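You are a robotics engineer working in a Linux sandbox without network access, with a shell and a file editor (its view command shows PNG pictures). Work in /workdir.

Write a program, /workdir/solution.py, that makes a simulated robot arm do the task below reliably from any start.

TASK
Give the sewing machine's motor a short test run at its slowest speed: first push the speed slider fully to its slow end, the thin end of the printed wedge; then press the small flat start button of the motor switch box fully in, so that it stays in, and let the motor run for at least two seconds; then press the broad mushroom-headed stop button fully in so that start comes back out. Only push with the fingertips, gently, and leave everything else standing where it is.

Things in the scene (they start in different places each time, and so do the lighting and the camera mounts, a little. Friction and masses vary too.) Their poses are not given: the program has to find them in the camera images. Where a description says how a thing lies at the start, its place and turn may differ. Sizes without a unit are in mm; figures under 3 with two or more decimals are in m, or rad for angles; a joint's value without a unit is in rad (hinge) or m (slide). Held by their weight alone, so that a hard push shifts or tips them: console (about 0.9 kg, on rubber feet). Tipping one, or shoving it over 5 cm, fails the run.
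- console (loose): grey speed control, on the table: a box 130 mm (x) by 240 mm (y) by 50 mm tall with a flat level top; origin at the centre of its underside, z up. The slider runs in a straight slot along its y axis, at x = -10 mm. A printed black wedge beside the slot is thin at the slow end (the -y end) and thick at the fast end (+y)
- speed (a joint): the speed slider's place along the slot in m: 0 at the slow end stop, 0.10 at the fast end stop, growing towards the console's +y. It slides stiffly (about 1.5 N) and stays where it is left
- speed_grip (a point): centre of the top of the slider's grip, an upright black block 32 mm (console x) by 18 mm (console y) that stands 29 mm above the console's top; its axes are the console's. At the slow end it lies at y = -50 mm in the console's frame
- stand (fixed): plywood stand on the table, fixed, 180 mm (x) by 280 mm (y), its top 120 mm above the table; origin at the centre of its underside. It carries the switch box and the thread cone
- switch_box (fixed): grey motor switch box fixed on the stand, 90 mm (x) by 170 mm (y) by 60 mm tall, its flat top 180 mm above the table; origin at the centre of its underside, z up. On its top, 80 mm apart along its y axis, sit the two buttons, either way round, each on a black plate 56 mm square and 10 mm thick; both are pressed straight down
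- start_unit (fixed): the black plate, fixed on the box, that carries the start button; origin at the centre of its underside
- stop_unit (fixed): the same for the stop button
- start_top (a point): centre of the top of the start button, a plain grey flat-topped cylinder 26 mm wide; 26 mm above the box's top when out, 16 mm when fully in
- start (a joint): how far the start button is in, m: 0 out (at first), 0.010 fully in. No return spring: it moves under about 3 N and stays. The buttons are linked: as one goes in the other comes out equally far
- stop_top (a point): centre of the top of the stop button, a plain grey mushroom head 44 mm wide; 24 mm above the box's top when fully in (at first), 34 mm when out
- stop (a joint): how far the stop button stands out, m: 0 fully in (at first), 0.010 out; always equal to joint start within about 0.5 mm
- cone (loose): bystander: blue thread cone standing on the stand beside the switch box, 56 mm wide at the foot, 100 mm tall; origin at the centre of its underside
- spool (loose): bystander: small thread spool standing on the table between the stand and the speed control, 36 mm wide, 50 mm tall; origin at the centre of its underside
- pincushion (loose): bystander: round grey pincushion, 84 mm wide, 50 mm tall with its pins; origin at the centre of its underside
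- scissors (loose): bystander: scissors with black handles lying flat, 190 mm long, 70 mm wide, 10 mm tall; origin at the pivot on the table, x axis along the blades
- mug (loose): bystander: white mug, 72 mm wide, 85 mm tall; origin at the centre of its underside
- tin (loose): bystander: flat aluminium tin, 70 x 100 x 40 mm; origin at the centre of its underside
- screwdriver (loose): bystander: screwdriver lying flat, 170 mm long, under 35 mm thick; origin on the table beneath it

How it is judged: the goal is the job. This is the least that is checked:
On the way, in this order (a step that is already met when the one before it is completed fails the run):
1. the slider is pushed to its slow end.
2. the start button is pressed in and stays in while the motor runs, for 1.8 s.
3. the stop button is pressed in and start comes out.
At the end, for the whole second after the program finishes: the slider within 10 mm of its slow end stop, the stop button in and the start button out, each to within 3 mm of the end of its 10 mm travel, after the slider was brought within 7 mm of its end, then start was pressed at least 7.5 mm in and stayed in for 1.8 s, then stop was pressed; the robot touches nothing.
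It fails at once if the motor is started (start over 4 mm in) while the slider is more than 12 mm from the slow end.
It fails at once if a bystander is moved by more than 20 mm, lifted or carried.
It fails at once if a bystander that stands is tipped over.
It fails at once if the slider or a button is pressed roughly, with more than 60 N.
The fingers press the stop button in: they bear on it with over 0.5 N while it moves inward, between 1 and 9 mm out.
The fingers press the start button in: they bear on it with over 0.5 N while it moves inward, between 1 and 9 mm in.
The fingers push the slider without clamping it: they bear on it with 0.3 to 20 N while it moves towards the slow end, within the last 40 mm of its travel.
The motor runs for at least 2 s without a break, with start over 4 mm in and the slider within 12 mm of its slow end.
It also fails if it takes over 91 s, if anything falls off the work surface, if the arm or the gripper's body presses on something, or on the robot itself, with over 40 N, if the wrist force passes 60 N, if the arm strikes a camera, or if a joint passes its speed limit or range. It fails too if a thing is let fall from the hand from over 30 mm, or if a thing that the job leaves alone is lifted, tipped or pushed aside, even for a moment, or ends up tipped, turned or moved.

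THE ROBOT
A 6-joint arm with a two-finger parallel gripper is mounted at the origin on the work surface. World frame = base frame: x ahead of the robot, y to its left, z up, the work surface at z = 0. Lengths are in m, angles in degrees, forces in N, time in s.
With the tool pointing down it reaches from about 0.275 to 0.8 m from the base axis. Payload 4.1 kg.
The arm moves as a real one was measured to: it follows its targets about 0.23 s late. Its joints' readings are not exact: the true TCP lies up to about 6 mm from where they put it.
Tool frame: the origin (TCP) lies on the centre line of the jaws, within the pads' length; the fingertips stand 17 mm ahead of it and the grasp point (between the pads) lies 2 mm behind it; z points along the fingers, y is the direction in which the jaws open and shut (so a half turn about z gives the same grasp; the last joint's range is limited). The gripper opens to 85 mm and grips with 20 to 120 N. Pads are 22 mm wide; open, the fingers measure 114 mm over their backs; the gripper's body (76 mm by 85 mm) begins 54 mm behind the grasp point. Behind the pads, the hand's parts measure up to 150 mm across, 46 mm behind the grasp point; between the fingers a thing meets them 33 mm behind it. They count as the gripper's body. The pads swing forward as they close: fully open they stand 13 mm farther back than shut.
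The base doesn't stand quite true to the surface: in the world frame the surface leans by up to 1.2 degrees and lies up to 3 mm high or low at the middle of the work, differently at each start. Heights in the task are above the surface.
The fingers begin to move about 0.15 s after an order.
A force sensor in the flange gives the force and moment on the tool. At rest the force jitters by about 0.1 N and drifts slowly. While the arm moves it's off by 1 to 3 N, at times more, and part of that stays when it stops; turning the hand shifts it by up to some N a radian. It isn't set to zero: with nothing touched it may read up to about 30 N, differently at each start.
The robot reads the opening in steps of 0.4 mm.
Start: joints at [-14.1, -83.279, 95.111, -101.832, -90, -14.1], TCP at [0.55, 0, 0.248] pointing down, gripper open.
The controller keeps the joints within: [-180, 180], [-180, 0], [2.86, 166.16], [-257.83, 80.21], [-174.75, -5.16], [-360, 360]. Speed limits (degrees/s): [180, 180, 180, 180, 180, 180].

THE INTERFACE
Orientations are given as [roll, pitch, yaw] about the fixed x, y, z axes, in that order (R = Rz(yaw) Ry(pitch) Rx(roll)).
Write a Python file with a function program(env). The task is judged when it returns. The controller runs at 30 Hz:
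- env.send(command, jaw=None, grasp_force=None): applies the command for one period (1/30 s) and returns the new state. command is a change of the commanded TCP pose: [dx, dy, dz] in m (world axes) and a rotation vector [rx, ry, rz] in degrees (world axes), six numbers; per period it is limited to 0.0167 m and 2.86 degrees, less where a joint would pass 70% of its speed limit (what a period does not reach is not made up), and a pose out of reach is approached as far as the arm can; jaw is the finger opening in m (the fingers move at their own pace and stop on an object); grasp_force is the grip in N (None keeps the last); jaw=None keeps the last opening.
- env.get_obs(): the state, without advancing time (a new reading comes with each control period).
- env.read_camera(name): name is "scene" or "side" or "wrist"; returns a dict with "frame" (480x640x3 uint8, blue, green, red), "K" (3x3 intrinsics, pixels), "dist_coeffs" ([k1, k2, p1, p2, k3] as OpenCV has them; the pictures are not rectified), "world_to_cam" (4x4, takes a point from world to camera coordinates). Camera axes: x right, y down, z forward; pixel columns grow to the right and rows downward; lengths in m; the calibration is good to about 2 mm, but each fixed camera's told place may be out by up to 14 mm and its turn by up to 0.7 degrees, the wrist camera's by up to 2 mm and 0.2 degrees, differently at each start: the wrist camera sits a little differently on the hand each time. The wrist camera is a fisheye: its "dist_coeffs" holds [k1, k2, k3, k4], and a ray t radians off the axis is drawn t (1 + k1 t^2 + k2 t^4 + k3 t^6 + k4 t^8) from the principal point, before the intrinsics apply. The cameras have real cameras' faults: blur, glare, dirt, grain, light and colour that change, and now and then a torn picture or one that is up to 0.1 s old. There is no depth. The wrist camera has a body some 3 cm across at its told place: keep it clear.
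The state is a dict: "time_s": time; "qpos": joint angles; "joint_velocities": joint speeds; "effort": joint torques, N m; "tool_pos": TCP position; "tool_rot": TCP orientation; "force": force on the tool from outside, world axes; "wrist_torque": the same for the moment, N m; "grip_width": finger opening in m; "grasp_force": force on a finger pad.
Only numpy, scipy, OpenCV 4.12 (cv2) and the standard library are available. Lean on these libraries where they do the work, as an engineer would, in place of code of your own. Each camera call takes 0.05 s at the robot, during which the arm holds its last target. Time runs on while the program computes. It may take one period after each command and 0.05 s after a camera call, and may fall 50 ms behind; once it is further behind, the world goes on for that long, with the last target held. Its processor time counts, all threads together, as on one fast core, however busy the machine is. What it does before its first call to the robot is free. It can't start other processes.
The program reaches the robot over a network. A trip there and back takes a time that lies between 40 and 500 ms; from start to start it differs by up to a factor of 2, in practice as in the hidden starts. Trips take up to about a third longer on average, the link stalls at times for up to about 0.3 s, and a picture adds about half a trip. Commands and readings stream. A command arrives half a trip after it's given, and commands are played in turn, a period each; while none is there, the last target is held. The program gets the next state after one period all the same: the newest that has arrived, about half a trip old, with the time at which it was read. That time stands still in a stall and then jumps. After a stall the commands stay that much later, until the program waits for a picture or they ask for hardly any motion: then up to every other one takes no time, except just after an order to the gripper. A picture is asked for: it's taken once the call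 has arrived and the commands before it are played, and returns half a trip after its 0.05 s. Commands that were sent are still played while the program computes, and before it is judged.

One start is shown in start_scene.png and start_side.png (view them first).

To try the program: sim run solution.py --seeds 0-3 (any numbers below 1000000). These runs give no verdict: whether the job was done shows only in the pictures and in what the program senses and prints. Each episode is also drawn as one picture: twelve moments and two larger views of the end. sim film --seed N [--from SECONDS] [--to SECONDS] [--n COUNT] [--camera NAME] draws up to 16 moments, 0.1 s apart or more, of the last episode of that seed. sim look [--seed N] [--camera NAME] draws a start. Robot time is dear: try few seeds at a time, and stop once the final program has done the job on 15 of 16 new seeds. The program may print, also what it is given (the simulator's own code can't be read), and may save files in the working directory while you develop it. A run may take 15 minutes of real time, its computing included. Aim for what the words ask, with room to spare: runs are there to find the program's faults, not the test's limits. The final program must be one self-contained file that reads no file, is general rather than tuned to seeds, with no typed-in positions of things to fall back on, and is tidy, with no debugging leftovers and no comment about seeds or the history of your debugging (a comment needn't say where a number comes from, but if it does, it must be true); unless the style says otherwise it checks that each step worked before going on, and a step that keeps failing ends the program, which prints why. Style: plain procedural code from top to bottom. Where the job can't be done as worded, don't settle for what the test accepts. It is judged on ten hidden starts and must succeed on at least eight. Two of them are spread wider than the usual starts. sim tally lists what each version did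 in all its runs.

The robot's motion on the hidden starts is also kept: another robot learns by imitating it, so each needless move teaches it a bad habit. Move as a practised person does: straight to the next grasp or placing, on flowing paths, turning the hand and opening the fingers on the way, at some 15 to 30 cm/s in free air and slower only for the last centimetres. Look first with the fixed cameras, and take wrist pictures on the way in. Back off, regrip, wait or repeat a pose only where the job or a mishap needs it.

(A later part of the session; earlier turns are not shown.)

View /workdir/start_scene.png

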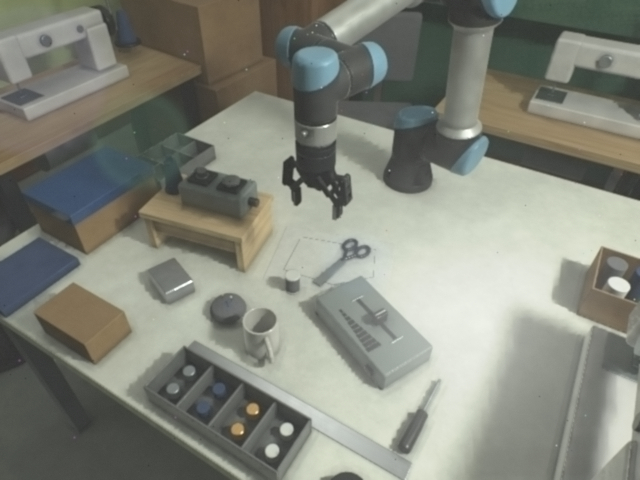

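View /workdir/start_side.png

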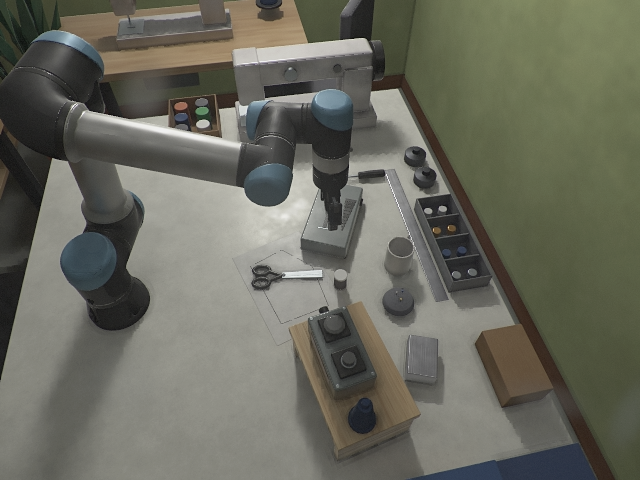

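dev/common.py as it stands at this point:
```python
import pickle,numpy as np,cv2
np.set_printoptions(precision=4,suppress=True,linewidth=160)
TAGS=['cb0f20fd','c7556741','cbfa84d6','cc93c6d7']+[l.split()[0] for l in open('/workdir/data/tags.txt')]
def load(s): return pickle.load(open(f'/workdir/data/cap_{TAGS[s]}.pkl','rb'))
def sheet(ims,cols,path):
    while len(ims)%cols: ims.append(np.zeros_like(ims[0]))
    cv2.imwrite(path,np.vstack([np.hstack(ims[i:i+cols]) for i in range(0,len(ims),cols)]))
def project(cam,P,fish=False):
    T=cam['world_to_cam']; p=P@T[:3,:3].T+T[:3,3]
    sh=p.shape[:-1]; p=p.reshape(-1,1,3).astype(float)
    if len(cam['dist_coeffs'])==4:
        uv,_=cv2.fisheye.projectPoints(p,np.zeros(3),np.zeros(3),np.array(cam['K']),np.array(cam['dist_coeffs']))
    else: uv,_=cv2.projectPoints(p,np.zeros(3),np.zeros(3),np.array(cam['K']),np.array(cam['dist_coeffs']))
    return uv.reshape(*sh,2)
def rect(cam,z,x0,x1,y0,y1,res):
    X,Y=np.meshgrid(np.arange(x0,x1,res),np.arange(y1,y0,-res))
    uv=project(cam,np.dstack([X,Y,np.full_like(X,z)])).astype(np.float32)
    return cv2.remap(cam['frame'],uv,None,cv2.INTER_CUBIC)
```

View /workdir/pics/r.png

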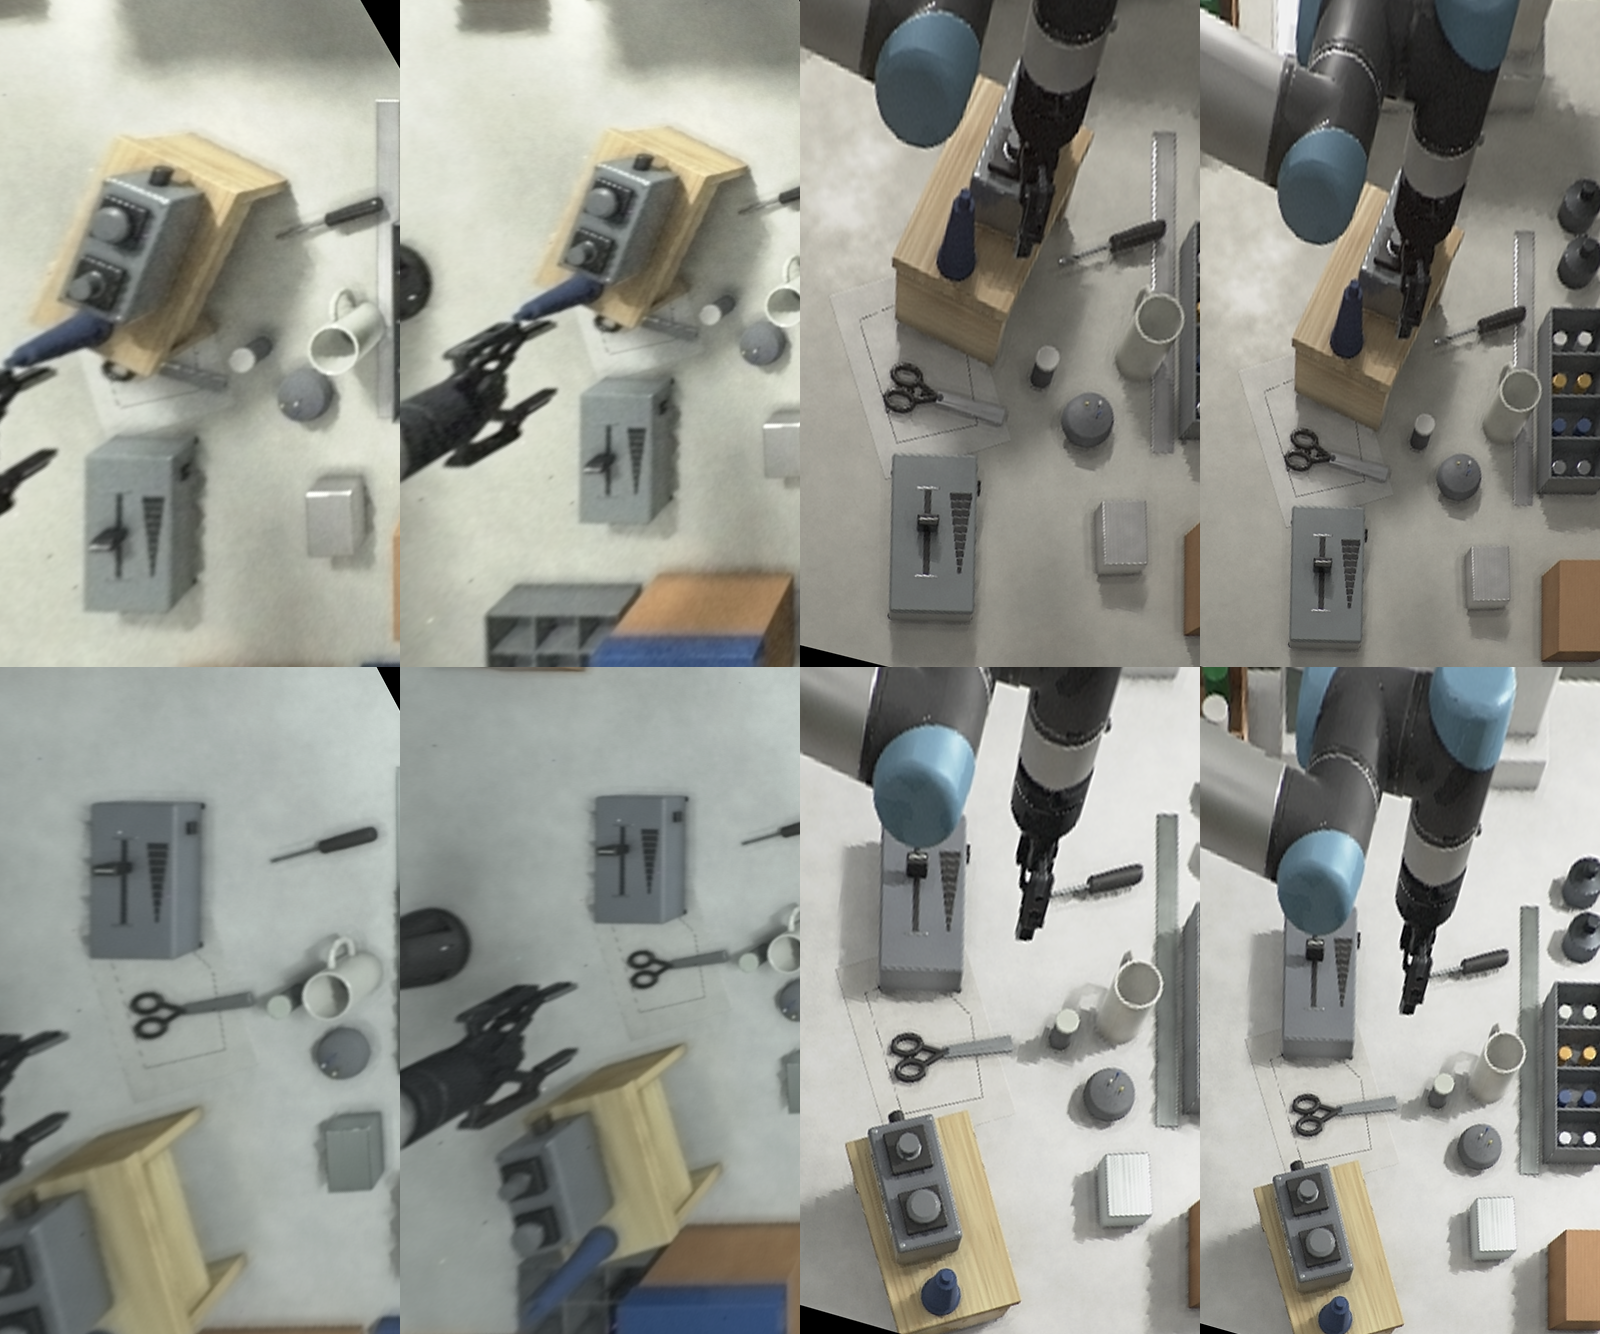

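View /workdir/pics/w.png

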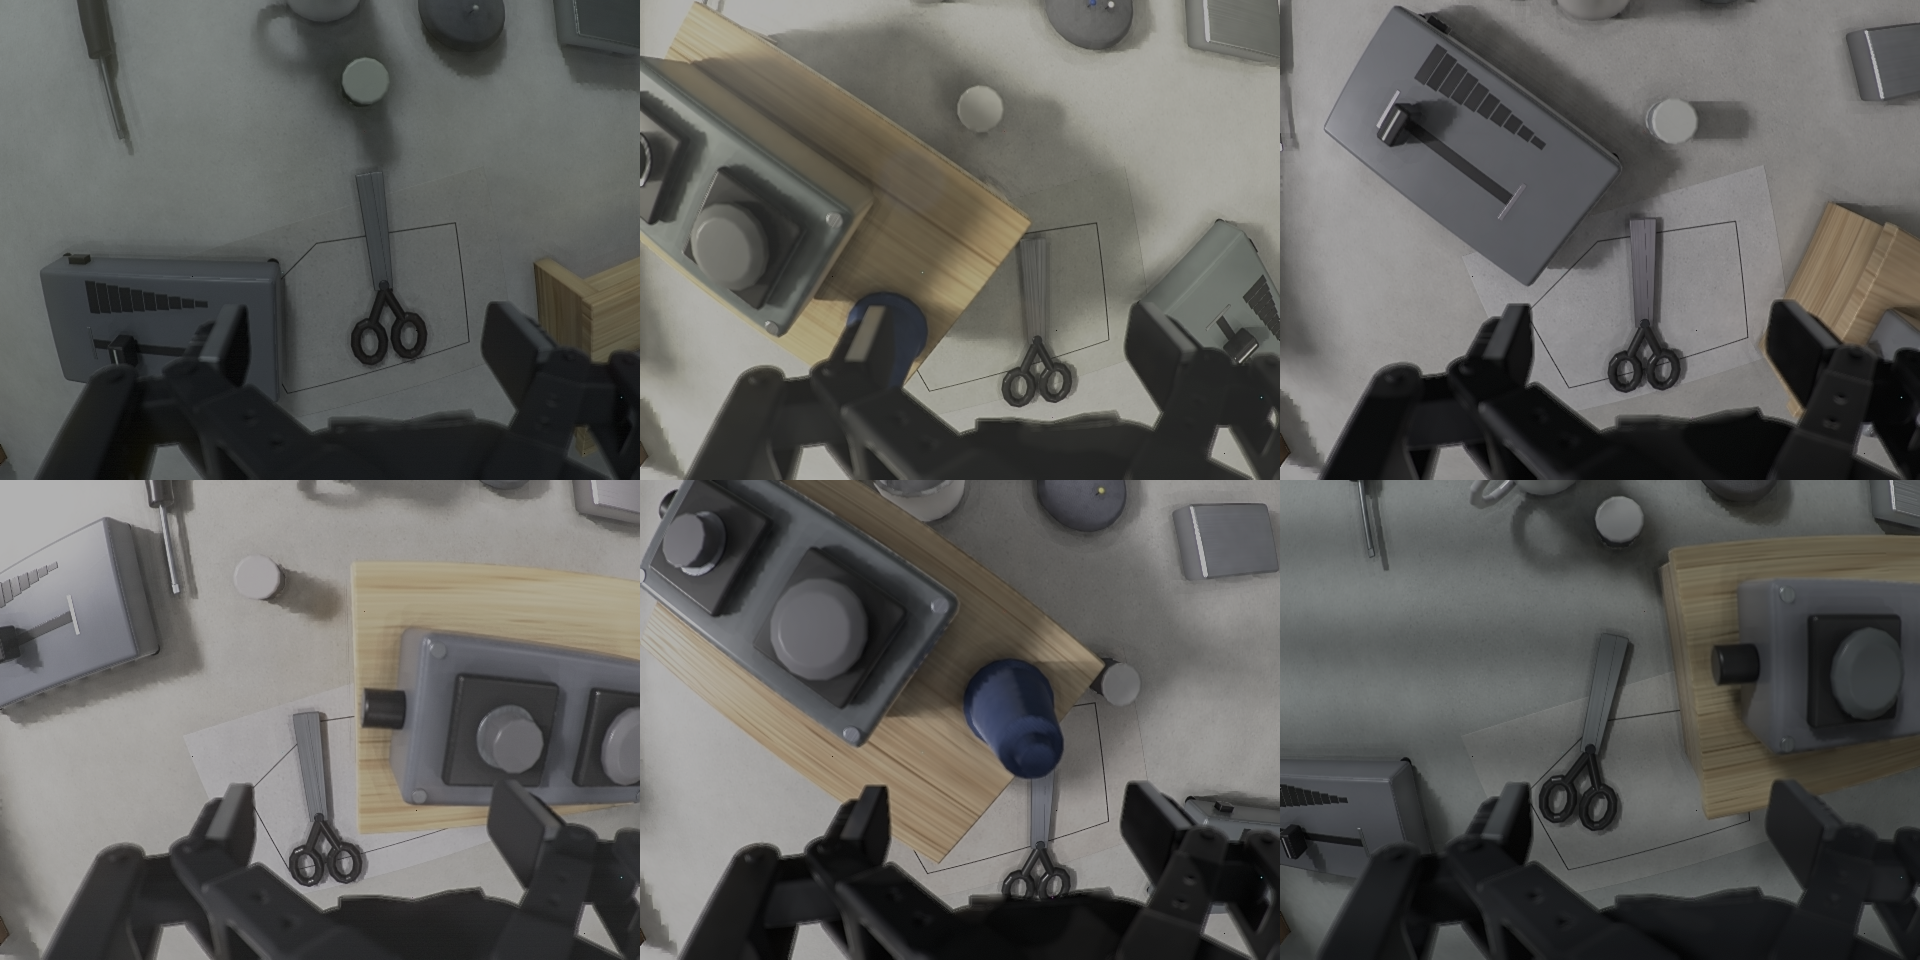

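```bash
cd /workdir/dev; python3 - <<'E'
from common import *
def rloc(cam,z,c,yaw,hx,hy,res):
    X,Y=np.meshgrid(np.arange(-hx,hx,res),np.arange(hy,-hy,-res))
    a=np.radians(yaw); 
    P=np.dstack([c[0]+X*np.cos(a)-Y*np.sin(a),c[1]+X*np.sin(a)+Y*np.cos(a),np.full_like(X,z)])
    im=cv2.remap(cam['frame'],project(cam,P).astype(np.float32),None,cv2.INTER_CUBIC)
    im=cv2.convertScaleAbs(im,alpha=1.5)
    for k in np.arange(-.14,.141,.01):
        u=int(round((k+hx)/res)); v=int(round((hy-k)/res))
        L=20 if abs(round(k*100))%5==0 else 8
        cv2.line(im,(u,0),(u,L),(0,0,255)); cv2.line(im,(0,v),(L,v),(0,0,255))
    return im
d=load(3)
a=rloc(d['wrist'],.05,(.607,.133),-34,.09,.14,.0003)
d=load(10)
b=rloc(d['wrist'],.19,(.60,.105),-36,.09,.14,.0003)
sheet([a,b],2,'../pics/r.png')
E
```

View /workdir/pics/r.png

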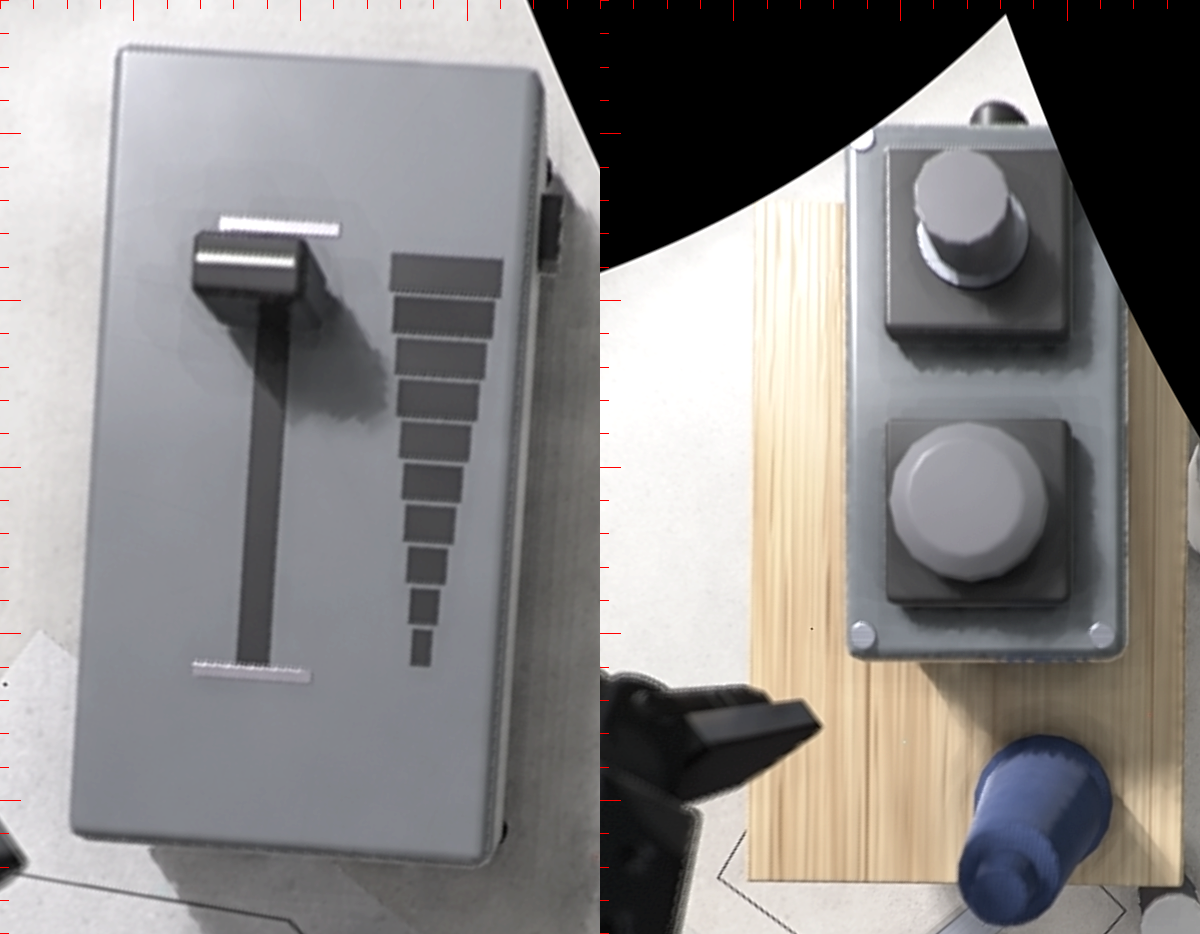

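```bash
cd /workdir/dev; cat > coarse.py <<'E'
from common import *
import time
cv2.setNumThreads(1)
CELL=.003
def project(cam,P):
    T=cam['world_to_cam']; p=P@T[:3,:3].T+T[:3,3]
    x,y=p[...,0]/p[...,2],p[...,1]/p[...,2]; r2=x*x+y*y
    k=cam['dist_coeffs']; K=cam['K']
    if len(k)==4:
        r=np.sqrt(r2)+1e-9; t=np.arctan(r); s=t*np.polyval([*k[::-1],1],t*t)/r
    else: s=np.polyval([k[4],k[1],k[0],1],r2)
    return np.stack([K[0][0]*x*s+K[0][2],K[1][1]*y*s+K[1][2]],-1)
def grid(hx,hy,cell): 
    nx,ny=round(hx/cell),round(hy/cell)
    return np.meshgrid(np.arange(-nx,nx+1)*cell,np.arange(-ny,ny+1)*cell)
def console_t():
    x,y=grid(.060,.102,CELL/3)
    t=np.ones_like(x)
    t[(abs(x+.01)<.005)&(abs(y)<.065)]=0
    t[(abs(x-.04)<.010+y*.122)&(abs(y)<.062)]=0
    return cv2.GaussianBlur(t,(0,0),2.5)[::3,::3].astype(np.float32)
def box_t(lean=(0,0)):
    x,y=grid(.042,.081,CELL/3)
    t=np.ones_like(x)
    t[(abs(x)<.028)&(abs(abs(y)-.04)<.028)]=0
    t[np.hypot(x-lean[0]*.015,y-.04-lean[1]*.015)<.013]=1
    t[np.hypot(x-lean[0]*.012,y+.04-lean[1]*.012)<.021]=1
    return cv2.GaussianBlur(t,(0,0),2.5)[::3,::3].astype(np.float32)
def search(cam,z,tf,yaws):
    g=np.log(cv2.cvtColor(cam['frame'],cv2.COLOR_BGR2GRAY).astype(np.float32)+8)
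    x,y=grid(.36,.58,CELL); x=x+.53
    top=cv2.remap(g,project(cam,np.dstack([x,y,np.full_like(x,z)])).astype(np.float32),None,cv2.INTER_LINEAR,borderMode=cv2.BORDER_REPLICATE)
    top-=top.mean()
    h,w=top.shape; out=[]
    cp=np.linalg.inv(cam['world_to_cam'])[:3,3]
    for yaw in yaws:
        M=cv2.getRotationMatrix2D((0,0),yaw,1)
        c=np.array([[0,0],[w,0],[0,h],[w,h]])@M[:,:2].T
        M[:,2]=-c.min(0); size=np.ptp(c,axis=0).astype(int)
        im=cv2.warpAffine(top,M,tuple(size),borderMode=cv2.BORDER_REFLECT)
        t=tf
        for flip in (0,180):
            s=cv2.matchTemplate(im,t if not flip else t[::-1,::-1].copy(),cv2.TM_CCOEFF_NORMED)
            _,sc,_,loc=cv2.minMaxLoc(s)
            u=cv2.invertAffineTransform(M)@[loc[0]+t.shape[1]//2,loc[1]+t.shape[0]//2,1]
            out.append((sc,x[0,0]+u[0]*CELL,y[0,0]+u[1]*CELL,yaw+flip))
    out=np.array(sorted(out,reverse=True))
    far=out[np.hypot(*(out[:,1:3]-out[0,1:3]).T)>.04]
    return out[0],far[0,0] if len(far) else 0
if __name__=='__main__':
  for s in range(28):
    d=load(s); t0=time.process_time(); l=f'{s:2d}'
    for z,t in ((.05,console_t()),(.19,box_t())):
        for n in ('scene','side'):
            b,f=search(d[n],z,t,range(-90,90,8))
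            l+=' | %.2f (%.2f) %.3f %6.3f %4d'%(b[0],f,*b[1:])
    print(l,'%.2f'%(time.process_time()-t0))
E
python3 coarse.py
```

```text
 0 | 0.76 (0.63) 0.439 -0.303   -2 | 0.73 (0.66) 0.451 -0.298   -2 | 0.53 (0.51) 0.550  0.159  162 | 0.60 (0.56) 0.675 -0.391  186 0.65
 1 | 0.82 (0.73) 0.444  0.177   -2 | 0.61 (0.59) 0.383  0.152   -2 | 0.62 (0.61) 0.448 -0.304   14 | 0.61 (0.60) 0.420 -0.329   14 0.90
 2 | 0.72 (0.63) 0.419 -0.267  -42 | 0.75 (0.59) 0.422 -0.281  -42 | 0.55 (0.54) 0.132 -0.202  242 | 0.58 (0.56) 0.688 -0.338  186 0.69
 3 | 0.71 (0.66) 0.613  0.137  -42 | 0.61 (0.59) 0.392 -0.439   70 | 0.53 (0.51) 0.514  0.576  -82 | 0.54 (0.52) 0.423 -0.280  162 0.84
 4 | 0.78 (0.64) 0.510 -0.188  -18 | 0.67 (0.62) 0.519 -0.178  -18 | 0.62 (0.58) 0.580  0.357  -18 | 0.60 (0.55) 0.640 -0.370  186 0.81
 5 | 0.73 (0.71) 0.533  0.196  -18 | 0.62 (0.60) 0.511 -0.452   86 | 0.61 (0.51) 0.551 -0.289  178 | 0.56 (0.53) 0.659 -0.164  162 0.81
 6 | 0.70 (0.59) 0.558 -0.258  -10 | 0.73 (0.61) 0.557 -0.245  -10 | 0.52 (0.49) 0.888  0.004  -82 | 0.52 (0.51) 0.811 -0.415  178 0.82
 7 | 0.75 (0.64) 0.453  0.194   22 | 0.60 (0.59) 0.907 -0.475   98 | 0.60 (0.51) 0.477 -0.260  178 | 0.55 (0.55) 0.668 -0.218   98 0.81
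 8 | 0.72 (0.61) 0.608 -0.318  -10 | 0.73 (0.61) 0.594 -0.331  -10 | 0.58 (0.54) 0.660  0.184  178 | 0.57 (0.51) 0.688 -0.395  186 0.83
 9 | 0.86 (0.64) 0.614  0.307   14 | 0.59 (0.57) 0.572 -0.580  -18 | 0.60 (0.51) 0.561 -0.094   -2 | 0.53 (0.52) 0.685 -0.201  194 0.62
10 | 0.73 (0.68) 0.343 -0.320  -10 | 0.68 (0.63) 0.335 -0.313  -10 | 0.51 (0.50) 1.144  0.123   38 | 0.57 (0.49) 0.644 -0.323  194 0.58
11 | 0.74 (0.66) 0.445 -0.129   -2 | 0.64 (0.62) 0.437 -0.351   86 | 0.66 (0.65) 0.327  0.339    6 | 0.55 (0.54) 0.617 -0.436  266 0.65
12 | 0.75 (0.70) 0.419  0.334   -2 | 0.62 (0.60) 0.829  0.382  -42 | 0.73 (0.55) 0.606 -0.139  186 | 0.52 (0.51) 0.849  0.129   98 0.53
13 | 0.80 (0.65) 0.601  0.299  -34 | 0.62 (0.59) -0.020  0.053  -58 | 0.60 (0.55) 0.480 -0.134  162 | 0.64 (0.57) 0.469 -0.147  154 0.78
14 | 0.77 (0.60) 0.640  0.311    6 | 0.61 (0.60) 0.593  0.025  242 | 0.63 (0.58) 0.586 -0.117  186 | 0.58 (0.54) 0.815  0.143  178 0.54
15 | 0.75 (0.73) 0.522 -0.171   -2 | 0.65 (0.63) 0.540 -0.172  178 | 0.65 (0.61) 0.501  0.383  -10 | 0.57 (0.57) 0.657 -0.186  154 0.56
16 | 0.69 (0.60) 0.539  0.322   14 | 0.61 (0.60) 0.912 -0.489   98 | 0.63 (0.54) 0.577 -0.151  170 | 0.54 (0.53) 0.676 -0.171  210 0.55
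17 | 0.74 (0.63) 0.481 -0.242    6 | 0.75 (0.66) 0.461 -0.247    6 | 0.65 (0.53) 0.498  0.259  178 | 0.50 (0.49) 0.691 -0.196  186 0.80
18 | 0.74 (0.68) 0.559  0.230  -10 | 0.61 (0.60) 1.009  0.291  234 | 0.60 (0.51) 0.476 -0.207  -26 | 0.59 (0.59) 0.669 -0.359  162 0.79
19 | 0.77 (0.59) 0.568  0.265  -10 | 0.60 (0.58) 0.913 -0.477   98 | 0.52 (0.52) 0.477 -0.185  -26 | 0.56 (0.53) 0.678 -0.167  178 0.54
20 | 0.78 (0.64) 0.545  0.244    6 | 0.62 (0.61) 1.022  0.196  250 | 0.59 (0.59) 0.947 -0.099   14 | 0.56 (0.55) 0.663 -0.386  186 0.57
21 | 0.70 (0.62) 0.612 -0.258   -2 | 0.63 (0.59) 0.588 -0.422   86 | 0.61 (0.52) 0.516  0.227  194 | 0.52 (0.51) 0.815  0.134  178 0.70
22 | 0.70 (0.63) 0.548  0.304   22 | 0.59 (0.57) 0.748  0.223  -74 | 0.61 (0.56) 0.599 -0.080  194 | 0.59 (0.52) 0.596 -0.094    6 0.59
23 | 0.69 (0.66) 0.786  0.275  -82 | 0.67 (0.62) 0.441 -0.156  -18 | 0.56 (0.51) 0.532  0.359  -26 | 0.53 (0.53) 0.806  0.146  178 0.57
24 | 0.77 (0.69) 0.510  0.177  -10 | 0.62 (0.59) 0.656 -0.437   98 | 0.59 (0.56) 0.624 -0.244  194 | 0.59 (0.55) 0.611 -0.275  194 0.61
25 | 0.78 (0.66) 0.486 -0.166    6 | 0.64 (0.59) 0.497 -0.156    6 | 0.69 (0.54) 0.584  0.338  170 | 0.56 (0.54) 0.661 -0.175  170 0.94
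26 | 0.72 (0.70) 0.539 -0.222  -26 | 0.64 (0.63) 1.231 -0.256   30 | 0.64 (0.53) 0.600  0.270   -2 | 0.55 (0.53) 0.696 -0.062  162 0.93
27 | 0.74 (0.68) 0.431  0.296    6 | 0.60 (0.58) 0.583  0.043  -66 | 0.67 (0.59) 0.618 -0.085  202 | 0.57 (0.53) 0.588 -0.111  194 0.90
```

```bash
cd /workdir/dev; cat > vis.py <<'E'
import cv2, numpy as np
from scipy.optimize import least_squares
cv2.setNumThreads(1)
CELL=.003
CONSOLE_TOP=.05; BOX_TOP=.18
def project(cam, points):
    T, K, k = (np.asarray(cam[key]) for key in ("world_to_cam", "K", "dist_coeffs"))
    p = points @ T[:3, :3].T + T[:3, 3]
    xy = p[..., :2] / p[..., 2:]
    r = np.hypot(xy[..., :1], xy[..., 1:]) + 1e-9
    if len(k) == 4:
        t = np.arctan(r)
        xy = xy * t / r * np.polyval([*k[::-1], 1], t * t)
    else:
        xy = xy * np.polyval([k[4], k[1], k[0], 1], r * r)
    return xy * K.diagonal()[:2] + K[:2, 2]

def turn(yaw):
    c,s=np.cos(yaw),np.sin(yaw)
    return np.array([[c,-s,0],[s,c,0],[0,0,1]])
# rows: x y z_far z_near nx ny sign  (normal points to the lighter side if sign)
def line(a,b,z,z_near=None,signed=True,step=.006):
    a,b=np.array(a),np.array(b); L=np.linalg.norm(b-a); n=max(1,round(L/step))
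    d=(b-a)/L
    return [[*(a+(b-a)*(i+.5)/n),z,z if z_near is None else z_near,d[1],-d[0],signed] for i in range(n)]
def polygon(c,*a,**k):
    return sum((line(p,q,*a,**k) for p,q in zip(c,c[1:]+c[:1])),[])
def rectangle(x,y,hx,hy,*a,**k):
    return polygon([(x-hx,y-hy),(x+hx,y-hy),(x+hx,y+hy),(x-hx,y+hy)],*a,**k)
def disc(y,r,z,n):
    return [[r*np.cos(a),y+r*np.sin(a),z,z,-np.cos(a),-np.sin(a),1] for a in np.arange(n)*2*np.pi/n]
def console_edges():
    return np.array(polygon([(.0378,-.062),(.0422,-.062),(.0576,.062),(.0224,.062)],0)
      +line((-.005,-.063),(-.005,.063),0)+line((-.015,.063),(-.015,-.063),0)
      +rectangle(0,0,.064,.119,0,signed=False,step=.012))
def box_edges(travel=0):
    return np.array(rectangle(0,.04,.028,.028,.01,0,step=.008)+rectangle(0,-.04,.028,.028,.01,0,step=.008)
      +disc(.04,.013,.025-travel,16)+disc(-.04,.022,.019+travel,24)+rectangle(0,0,.044,.084,0,signed=False,step=.012))
def place(edges,pose,cam):
    R=turn(pose[3]); eye=np.linalg.inv(cam['world_to_cam'])[:3,3]
    p=edges[:,:3]@R.T+pose[:3]; n=np.c_[edges[:,4:6],np.zeros(len(edges))]@R.T
    near=((eye-p)*n).sum(1)>0
    p[near,2]+=(edges[:,3]-edges[:,2])[near]
    return p,n
def logimg(cam):
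    return np.log(cv2.cvtColor(cam['frame'],cv2.COLOR_BGR2GRAY).astype(np.float32)+10)
def search(cam,edges,z,centre,half,yaws,cell=CELL):
    g=logimg(cam); pad=int(.14/cell)
    nx,ny=[int(h/cell) for h in half]
    x,y=np.meshgrid(centre[0]+np.arange(-nx-pad,nx+pad+1)*cell,centre[1]+np.arange(-ny-pad,ny+pad+1)*cell)
    maps={}
    for h in np.unique(edges[:,2:4]):
        top=cv2.remap(g,project(cam,np.dstack([x,y,np.full_like(x,z+h)])).astype(np.float32),None,cv2.INTER_LINEAR,borderMode=cv2.BORDER_REPLICATE)
        gx,gy=cv2.Sobel(top,-1,1,0,scale=1/8),cv2.Sobel(top,-1,0,1,scale=1/8)
        m=cv2.magnitude(gx,gy)+1e-6; w=m/(m+.025)
        L=[]
        for a in np.arange(12)*np.pi/12:
            c=(gx*float(np.cos(a))+gy*float(np.sin(a)))/m; c2=c*c
            L.append((100*w*c*c2*c2).astype(np.int16))
        maps[round(h*1000)]=L
    out=[]
    for yaw in yaws:
        p,n=place(edges,np.array([*centre,z,yaw]),cam)
        ij=np.rint((p[:,:2]-centre)/cell).astype(int)+pad
        k=np.rint(np.arctan2(n[:,1],n[:,0])*12/np.pi).astype(int)%24
        tot=np.zeros((2*ny+1,2*nx+1),np.int16)
        for (i,j),kk,h,sg in zip(ij,k,np.rint((p[:,2]-z)*1000).astype(int),edges[:,6]):
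            r=maps[h][kk%12][j:j+2*ny+1,i:i+2*nx+1]
            if not sg: tot+=abs(r)
            elif kk<12: tot+=r
            else: tot-=r
        _,sc,_,(i,j)=cv2.minMaxLoc(tot)
        out.append((sc/100/len(edges),x[0,i+pad],y[j+pad,0],z,yaw))
    return np.array(sorted(out,reverse=True))
E
cat > t1.py <<'E'
from common import *
from vis import *
import time
res={}
for s in range(28):
    d=load(s); t0=time.process_time(); l=f'{s:2d}'
    for z,e in ((.05,console_edges()),(.18,box_edges())):
        for n in ('scene','side'):
            o=search(d[n],e,z,(.53,0),(.28,.5),np.radians(np.arange(-90,270,5)))
            far=o[np.hypot(*(o[:,1:3]-o[0,1:3]).T)>.03]
            l+=' | %.2f (%.2f) %.3f %6.3f %4.0f'%(o[0,0],far[0,0],*o[0,1:3],np.degrees(o[0,4]))
    print(l,'%.2f'%(time.process_time()-t0))
E
python3 t1.py
```

```text
 0 | 0.63 (0.37) 0.440 -0.303    0 | 0.65 (0.31) 0.449 -0.300    0 | 0.58 (0.39) 0.545  0.162  160 | 0.29 (0.28) 0.545  0.090   -5 0.75
 1 | 0.69 (0.33) 0.446  0.180    0 | 0.62 (0.38) 0.434  0.165    0 | 0.41 (0.29) 0.437 -0.309   15 | 0.70 (0.37) 0.419 -0.327   15 0.78
 2 | 0.57 (0.39) 0.422 -0.264  -45 | 0.68 (0.40) 0.422 -0.282  -45 | 0.56 (0.37) 0.596  0.177  -35 | 0.28 (0.27) 0.809 -0.147  180 1.05
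 3 | 0.60 (0.44) 0.611  0.135  -40 | 0.50 (0.39) 0.614  0.129  -40 | 0.49 (0.35) 0.437 -0.258  160 | 0.65 (0.37) 0.422 -0.276  160 1.10
 4 | 0.68 (0.44) 0.509 -0.186  -20 | 0.57 (0.40) 0.518 -0.180  -15 | 0.62 (0.41) 0.572  0.360  -15 | 0.31 (0.28) 0.407  0.471  175 1.09
 5 | 0.66 (0.35) 0.533  0.198  -15 | 0.46 (0.35) 0.533  0.216  -15 | 0.49 (0.31) 0.545 -0.291  180 | 0.64 (0.36) 0.533 -0.285  175 1.05
 6 | 0.63 (0.40) 0.557 -0.255   -5 | 0.66 (0.32) 0.557 -0.243  -10 | 0.57 (0.34) 0.503  0.240  -10 | 0.39 (0.27) 0.512  0.258  -10 1.11
 7 | 0.71 (0.36) 0.452  0.198   20 | 0.56 (0.38) 0.461  0.201   20 | 0.50 (0.32) 0.473 -0.261  175 | 0.64 (0.38) 0.473 -0.270  175 1.10
 8 | 0.65 (0.45) 0.608 -0.321   -5 | 0.65 (0.32) 0.593 -0.333   -5 | 0.60 (0.40) 0.575  0.246  185 | 0.29 (0.29) 0.419  0.435  175 0.78
 9 | 0.62 (0.37) 0.614  0.306   15 | 0.37 (0.34) 0.551  0.009    0 | 0.51 (0.32) 0.557 -0.099    0 | 0.54 (0.35) 0.548 -0.105   -5 0.93
10 | 0.64 (0.40) 0.344 -0.315  -10 | 0.55 (0.34) 0.335 -0.315  -10 | 0.61 (0.33) 0.635  0.123  -35 | 0.40 (0.29) 0.632  0.135  -40 1.05
11 | 0.67 (0.45) 0.449 -0.132    0 | 0.62 (0.30) 0.455 -0.120    0 | 0.51 (0.39) 0.320  0.339    5 | 0.29 (0.28) 0.806 -0.150  180 0.77
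12 | 0.62 (0.40) 0.419  0.330    0 | 0.38 (0.37) 0.785 -0.024    0 | 0.49 (0.31) 0.605 -0.141  185 | 0.54 (0.37) 0.584 -0.138  185 0.79
13 | 0.69 (0.41) 0.602  0.297  -35 | 0.35 (0.32) 0.494 -0.078  160 | 0.43 (0.31) 0.473 -0.141  155 | 0.58 (0.32) 0.470 -0.144  155 0.90
14 | 0.67 (0.39) 0.641  0.309    5 | 0.41 (0.34) 0.569 -0.087  180 | 0.53 (0.32) 0.581 -0.120  185 | 0.53 (0.35) 0.572 -0.138  185 0.77
15 | 0.58 (0.40) 0.524 -0.159    0 | 0.61 (0.30) 0.509 -0.189    0 | 0.58 (0.38) 0.497  0.387   -5 | 0.27 (0.27) 0.308  0.297   65 1.01
16 | 0.56 (0.33) 0.539  0.321   15 | 0.46 (0.37) 0.530  0.300   20 | 0.45 (0.31) 0.572 -0.156  175 | 0.59 (0.39) 0.560 -0.183  175 1.00
17 | 0.63 (0.38) 0.482 -0.237    5 | 0.64 (0.34) 0.461 -0.246    5 | 0.60 (0.40) 0.491  0.261  175 | 0.27 (0.27) 0.461 -0.297  185 0.98
18 | 0.62 (0.39) 0.560  0.234  -15 | 0.41 (0.36) 0.548  0.249  -10 | 0.47 (0.33) 0.470 -0.216  -25 | 0.61 (0.38) 0.452 -0.222  -25 1.03
19 | 0.67 (0.40) 0.569  0.270  -15 | 0.40 (0.38) 0.800  0.045    0 | 0.46 (0.31) 0.473 -0.189  -30 | 0.62 (0.38) 0.482 -0.195  -30 0.81
20 | 0.67 (0.39) 0.545  0.243    5 | 0.42 (0.38) 0.503 -0.174  165 | 0.39 (0.29) 0.395 -0.216  160 | 0.60 (0.35) 0.404 -0.219  160 0.80
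21 | 0.66 (0.37) 0.611 -0.258   -5 | 0.54 (0.33) 0.605 -0.258   -5 | 0.55 (0.34) 0.512  0.228  190 | 0.33 (0.31) 0.266  0.459  185 0.73
22 | 0.67 (0.39) 0.545  0.309   20 | 0.36 (0.36) 0.548  0.312   20 | 0.53 (0.34) 0.590 -0.084   10 | 0.64 (0.33) 0.593 -0.093   10 1.02
23 | 0.67 (0.42) 0.446 -0.144  -20 | 0.65 (0.34) 0.440 -0.156  -20 | 0.61 (0.41) 0.524  0.360  -25 | 0.28 (0.27) 0.446  0.294  255 1.02
24 | 0.65 (0.41) 0.509  0.177  -10 | 0.52 (0.39) 0.509  0.162  -10 | 0.53 (0.34) 0.623 -0.249  195 | 0.58 (0.30) 0.611 -0.273  195 0.91
25 | 0.59 (0.34) 0.485 -0.168    5 | 0.66 (0.36) 0.497 -0.153    5 | 0.61 (0.34) 0.581  0.339  165 | 0.27 (0.26) 0.497 -0.240    0 0.91
26 | 0.63 (0.39) 0.542 -0.216  -25 | 0.64 (0.35) 0.524 -0.240  -25 | 0.60 (0.40) 0.596  0.273    0 | 0.28 (0.27) 0.512 -0.318  -30 0.93
27 | 0.60 (0.42) 0.434  0.294    5 | 0.41 (0.34) 0.416  0.291    5 | 0.54 (0.36) 0.614 -0.087  200 | 0.54 (0.33) 0.587 -0.108  200 0.89
```

```bash
cd /workdir/dev; cat >> vis.py <<'E'

def refine(cam,model,params):
    g=cv2.GaussianBlur(logimg(cam),(0,0),.7); params=np.array(params,float); first=params.copy()
    for reach in (.005,.003,.0015):
        e=model(*params[4:]); p,n=place(e,params,cam)
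        off=np.linspace(-reach,reach,25)
        uv=project(cam,p[:,None]+off[None,:,None]*n[:,None])
        prof=cv2.remap(g,uv.astype(np.float32),None,cv2.INTER_CUBIC,borderMode=cv2.BORDER_REPLICATE)
        sl=np.gradient(prof,off*1000,axis=1)
        sl=np.where(e[:,6:]>0,sl,abs(sl))
        k=sl.argmax(1); rows=np.arange(len(e))
        ok=(sl[rows,k]>.02)&(k>0)&(k<24)
        q=uv[rows,k]; t=project(cam,p+.001*np.cross(n,[0,0,1]))-project(cam,p)
        m=t[:,::-1]*[1,-1]/np.linalg.norm(t,axis=1,keepdims=True)
        w=np.where(e[:,6]>0,1,.5)
        def res(v):
            r=((project(cam,place(model(*v[4:]),v,cam)[0])-q)*m).sum(1)
            return (r*w)[ok]
        sol=least_squares(res,params,loss='cauchy',f_scale=.7,x_scale=[1,1,1,10,1][:len(params)],max_nfev=8)
        params=sol.x
    return params,(abs(sol.fun)<1).sum()/len(e)
E
cat > exp1_body.py <<'E'
import pickle
def program(env):
    log=[];pics=[]
    st=env.get_obs(); cmd=np.array([*st['tool_pos'],0.]); 
    def step(t,jaw=None):
        nonlocal st,cmd
        d=t-cmd; st=env.send([*d[:3],0,0,np.degrees(d[3])],jaw); cmd=t.copy()
        log.append([st['time_s'],*cmd,*st['tool_pos'],*st['force'],st['grip_width']])
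    def move(pts,v,jaw=None):
        from scipy.interpolate import BPoly
        b=BPoly(np.array([cmd,*pts])[:,None],[0,1]); u=np.linspace(0,1,200); P=b(u)
        s=np.r_[0,np.cumsum(np.linalg.norm(np.diff(P,axis=0)[:,:3],axis=1))]
        n=int(30*max(.4,1.5*s[-1]/v))
        for i in range(1,n+1):
            f=i/n; step(b(np.interp(s[-1]*f*f*(3-2*f),s,u)),jaw)
    def wait(n):
        for i in range(n): step(cmd)
    def pic(n='wrist'):
        c=env.read_camera(n); pics.append((n,c,env.get_obs())); return c
    cams=[pic('scene'),pic('side')]
    Y=np.radians(np.arange(-90,270,5))
    con=max((search(c,console_edges(),.05,(.53,0),(.28,.5),Y)[0] for c in cams),key=lambda r:r[0])[1:]
    box=max((search(c,box_edges(),.18,(.53,0),(.28,.5),Y)[0] for c in cams),key=lambda r:r[0])[1:]
    def at(pose,l,yaw): return np.array([*(pose[:3]+turn(pose[3])@l),yaw])
    h=at(con,[-.01,.05,.14],con[3])
    move([cmd+[0,0,.04,0],np.r_[h[:2],.30,h[3]],h],.25,0.)
    pic(); wait(12); c=pic()
    o=search(c,console_edges(),.05,con[:2],(.045,.045),con[3]+np.radians(np.arange(-8,9,2)),.002)[0]
    con,q=refine(c,console_edges,o[1:]); print(o,con,q)
    y=con[3]
    move([at(con,[-.01,.078,.08],y),at(con,[-.01,.078,.029],y)],.15)
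    wait(10); pic(); pic('side'); pic('scene')
    move([at(con,[-.01,-.022,.029],y)],.06)
    D=turn(y)@[0,-1,0]
    wait(12); f0=st['force']
    for i in range(200):
        if (st['force']-f0)@D<-3.5 or (cmd[:3]-con[:3])@D>.037: break
        step(cmd+np.r_[D*.005/30,0])
    wait(15); pic()
    print('end',turn(y).T@(st['tool_pos']-con[:3]))
    yb=(box[3]+np.pi/2)%np.pi-np.pi/2
    h=at(box,[0,.04,.10],yb)
    move([cmd+np.r_[-D*.01,0]+[0,0,.1,0],np.r_[cmd[:2],.33,y],np.r_[cmd[:2],.33,y],h+[0,0,.03,0],h],.25)
    pic(); wait(12); c=pic()
    o=search(c,box_edges(),.18,box[:2],(.045,.045),np.r_[box[3]+np.radians(np.arange(-8,9,2)),np.pi+box[3]+np.radians(np.arange(-8,9,2))],.002)[0]
    box,q=refine(c,box_edges,[*o[1:],0]); print(o,box,q)
    for yy,top in ((.04,.026),(-.04,.034)):
        move([at(box,[0,yy,.07],yb),at(box,[0,yy,top+.017+.006],yb)],.1)
        wait(12); f0=st['force']
        for i in range(400):
            if (st['force']-f0)[2]>8 or cmd[2]<box[2]+top+.017-.016: break
            step(cmd-[0,0,(.004 if st['tool_pos'][2]-cmd[2]<.002 else 0)/30,0])
        wait(15)
        print('press',st['tool_pos'][2]-box[2]-top-.017,st['force']-f0)
        move([at(box,[0,yy,.09],yb),at(box,[0,-.04,.09],yb)],.15)
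        wait(10); c=pic()
        print(refine(c,box_edges,[*box[:4],.005]))
    tag='%08x'%(int(abs(cams[0]['world_to_cam']).sum()*1e9)%2**32)
    pickle.dump((np.array(log),pics),open('/workdir/data/exp_%s.pkl'%tag,'wb'))
E
cat vis.py exp1_body.py > exp1.py; cd ..; sim run dev/exp1.py --seeds 0-1
```

```text
seed 0: ran (34.35 s, 0.97 s of it while the program computed)
  peaks (forces smoothed over 0.04 s; joint_speed as a share of its limit): {'wrist_N': 25.1, 'joint_speed': 0.21}
  printed:
    [ 0.56104575  0.459      -0.302       0.05        0.        ] [ 0.45743754 -0.30237711  0.04751926 -0.01468167] 0.7124183006535948
    end [-0.01000778 -0.03640814  0.02877111]
    [0.52731884 0.567      0.166      0.18       2.7925268 ] [5.67023063e-01 1.65423461e-01 1.85411871e-01 2.75838152e+00
     1.81537206e-03] 0.5217391304347826
    press -0.007166880747808153 [-9.94864466 -0.05551651 21.90220377]
    (array([0.5642515 , 0.16341707, 0.17945223, 2.77572027, 0.00581678]), np.float64(0.4782608695652174))
    press -0.006116979143327303 [-6.79856341 -1.07551368 19.75770172]
    (array([ 5.66338993e-01,  1.65422469e-01,  1.83826154e-01,  2.75514949e+00,
           -5.16374785e-06]), np.float64(0.4855072463768116))
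seed 1: ran (32.23 s, 0.81 s of it while the program computed)
  peaks (forces smoothed over 0.04 s; joint_speed as a share of its limit): {'wrist_N': 29.7, 'joint_speed': 0.23}
  printed:
    [0.69196078 0.434      0.176      0.05       0.        ] [ 0.43476661  0.17947958  0.05278437 -0.01229362] 0.7843137254901961
    end [-0.01005697 -0.03658446  0.02899476]
    [ 0.61789855  0.417      -0.321       0.18        0.26179939] [ 0.41901931 -0.31925665  0.18336643  0.26391934  0.00115449] 0.5579710144927537
    press -0.007167297531578038 [-9.67194995  7.735292   26.42712117]
    (array([ 0.41796687, -0.31969121,  0.18106555,  0.25042169,  0.00455649]), np.float64(0.5797101449275363))
    press -0.00710661693710192 [-7.25255376  6.98061808 22.63653825]
    (array([ 0.41896559, -0.31932745,  0.18243797,  0.24438401, -0.00271605]), np.float64(0.6014492753623188))
seed 0 drawn, picture: /workdir/pics/film_30_0.png
seed 1 drawn, picture: /workdir/pics/film_30_1.png
2 run
```

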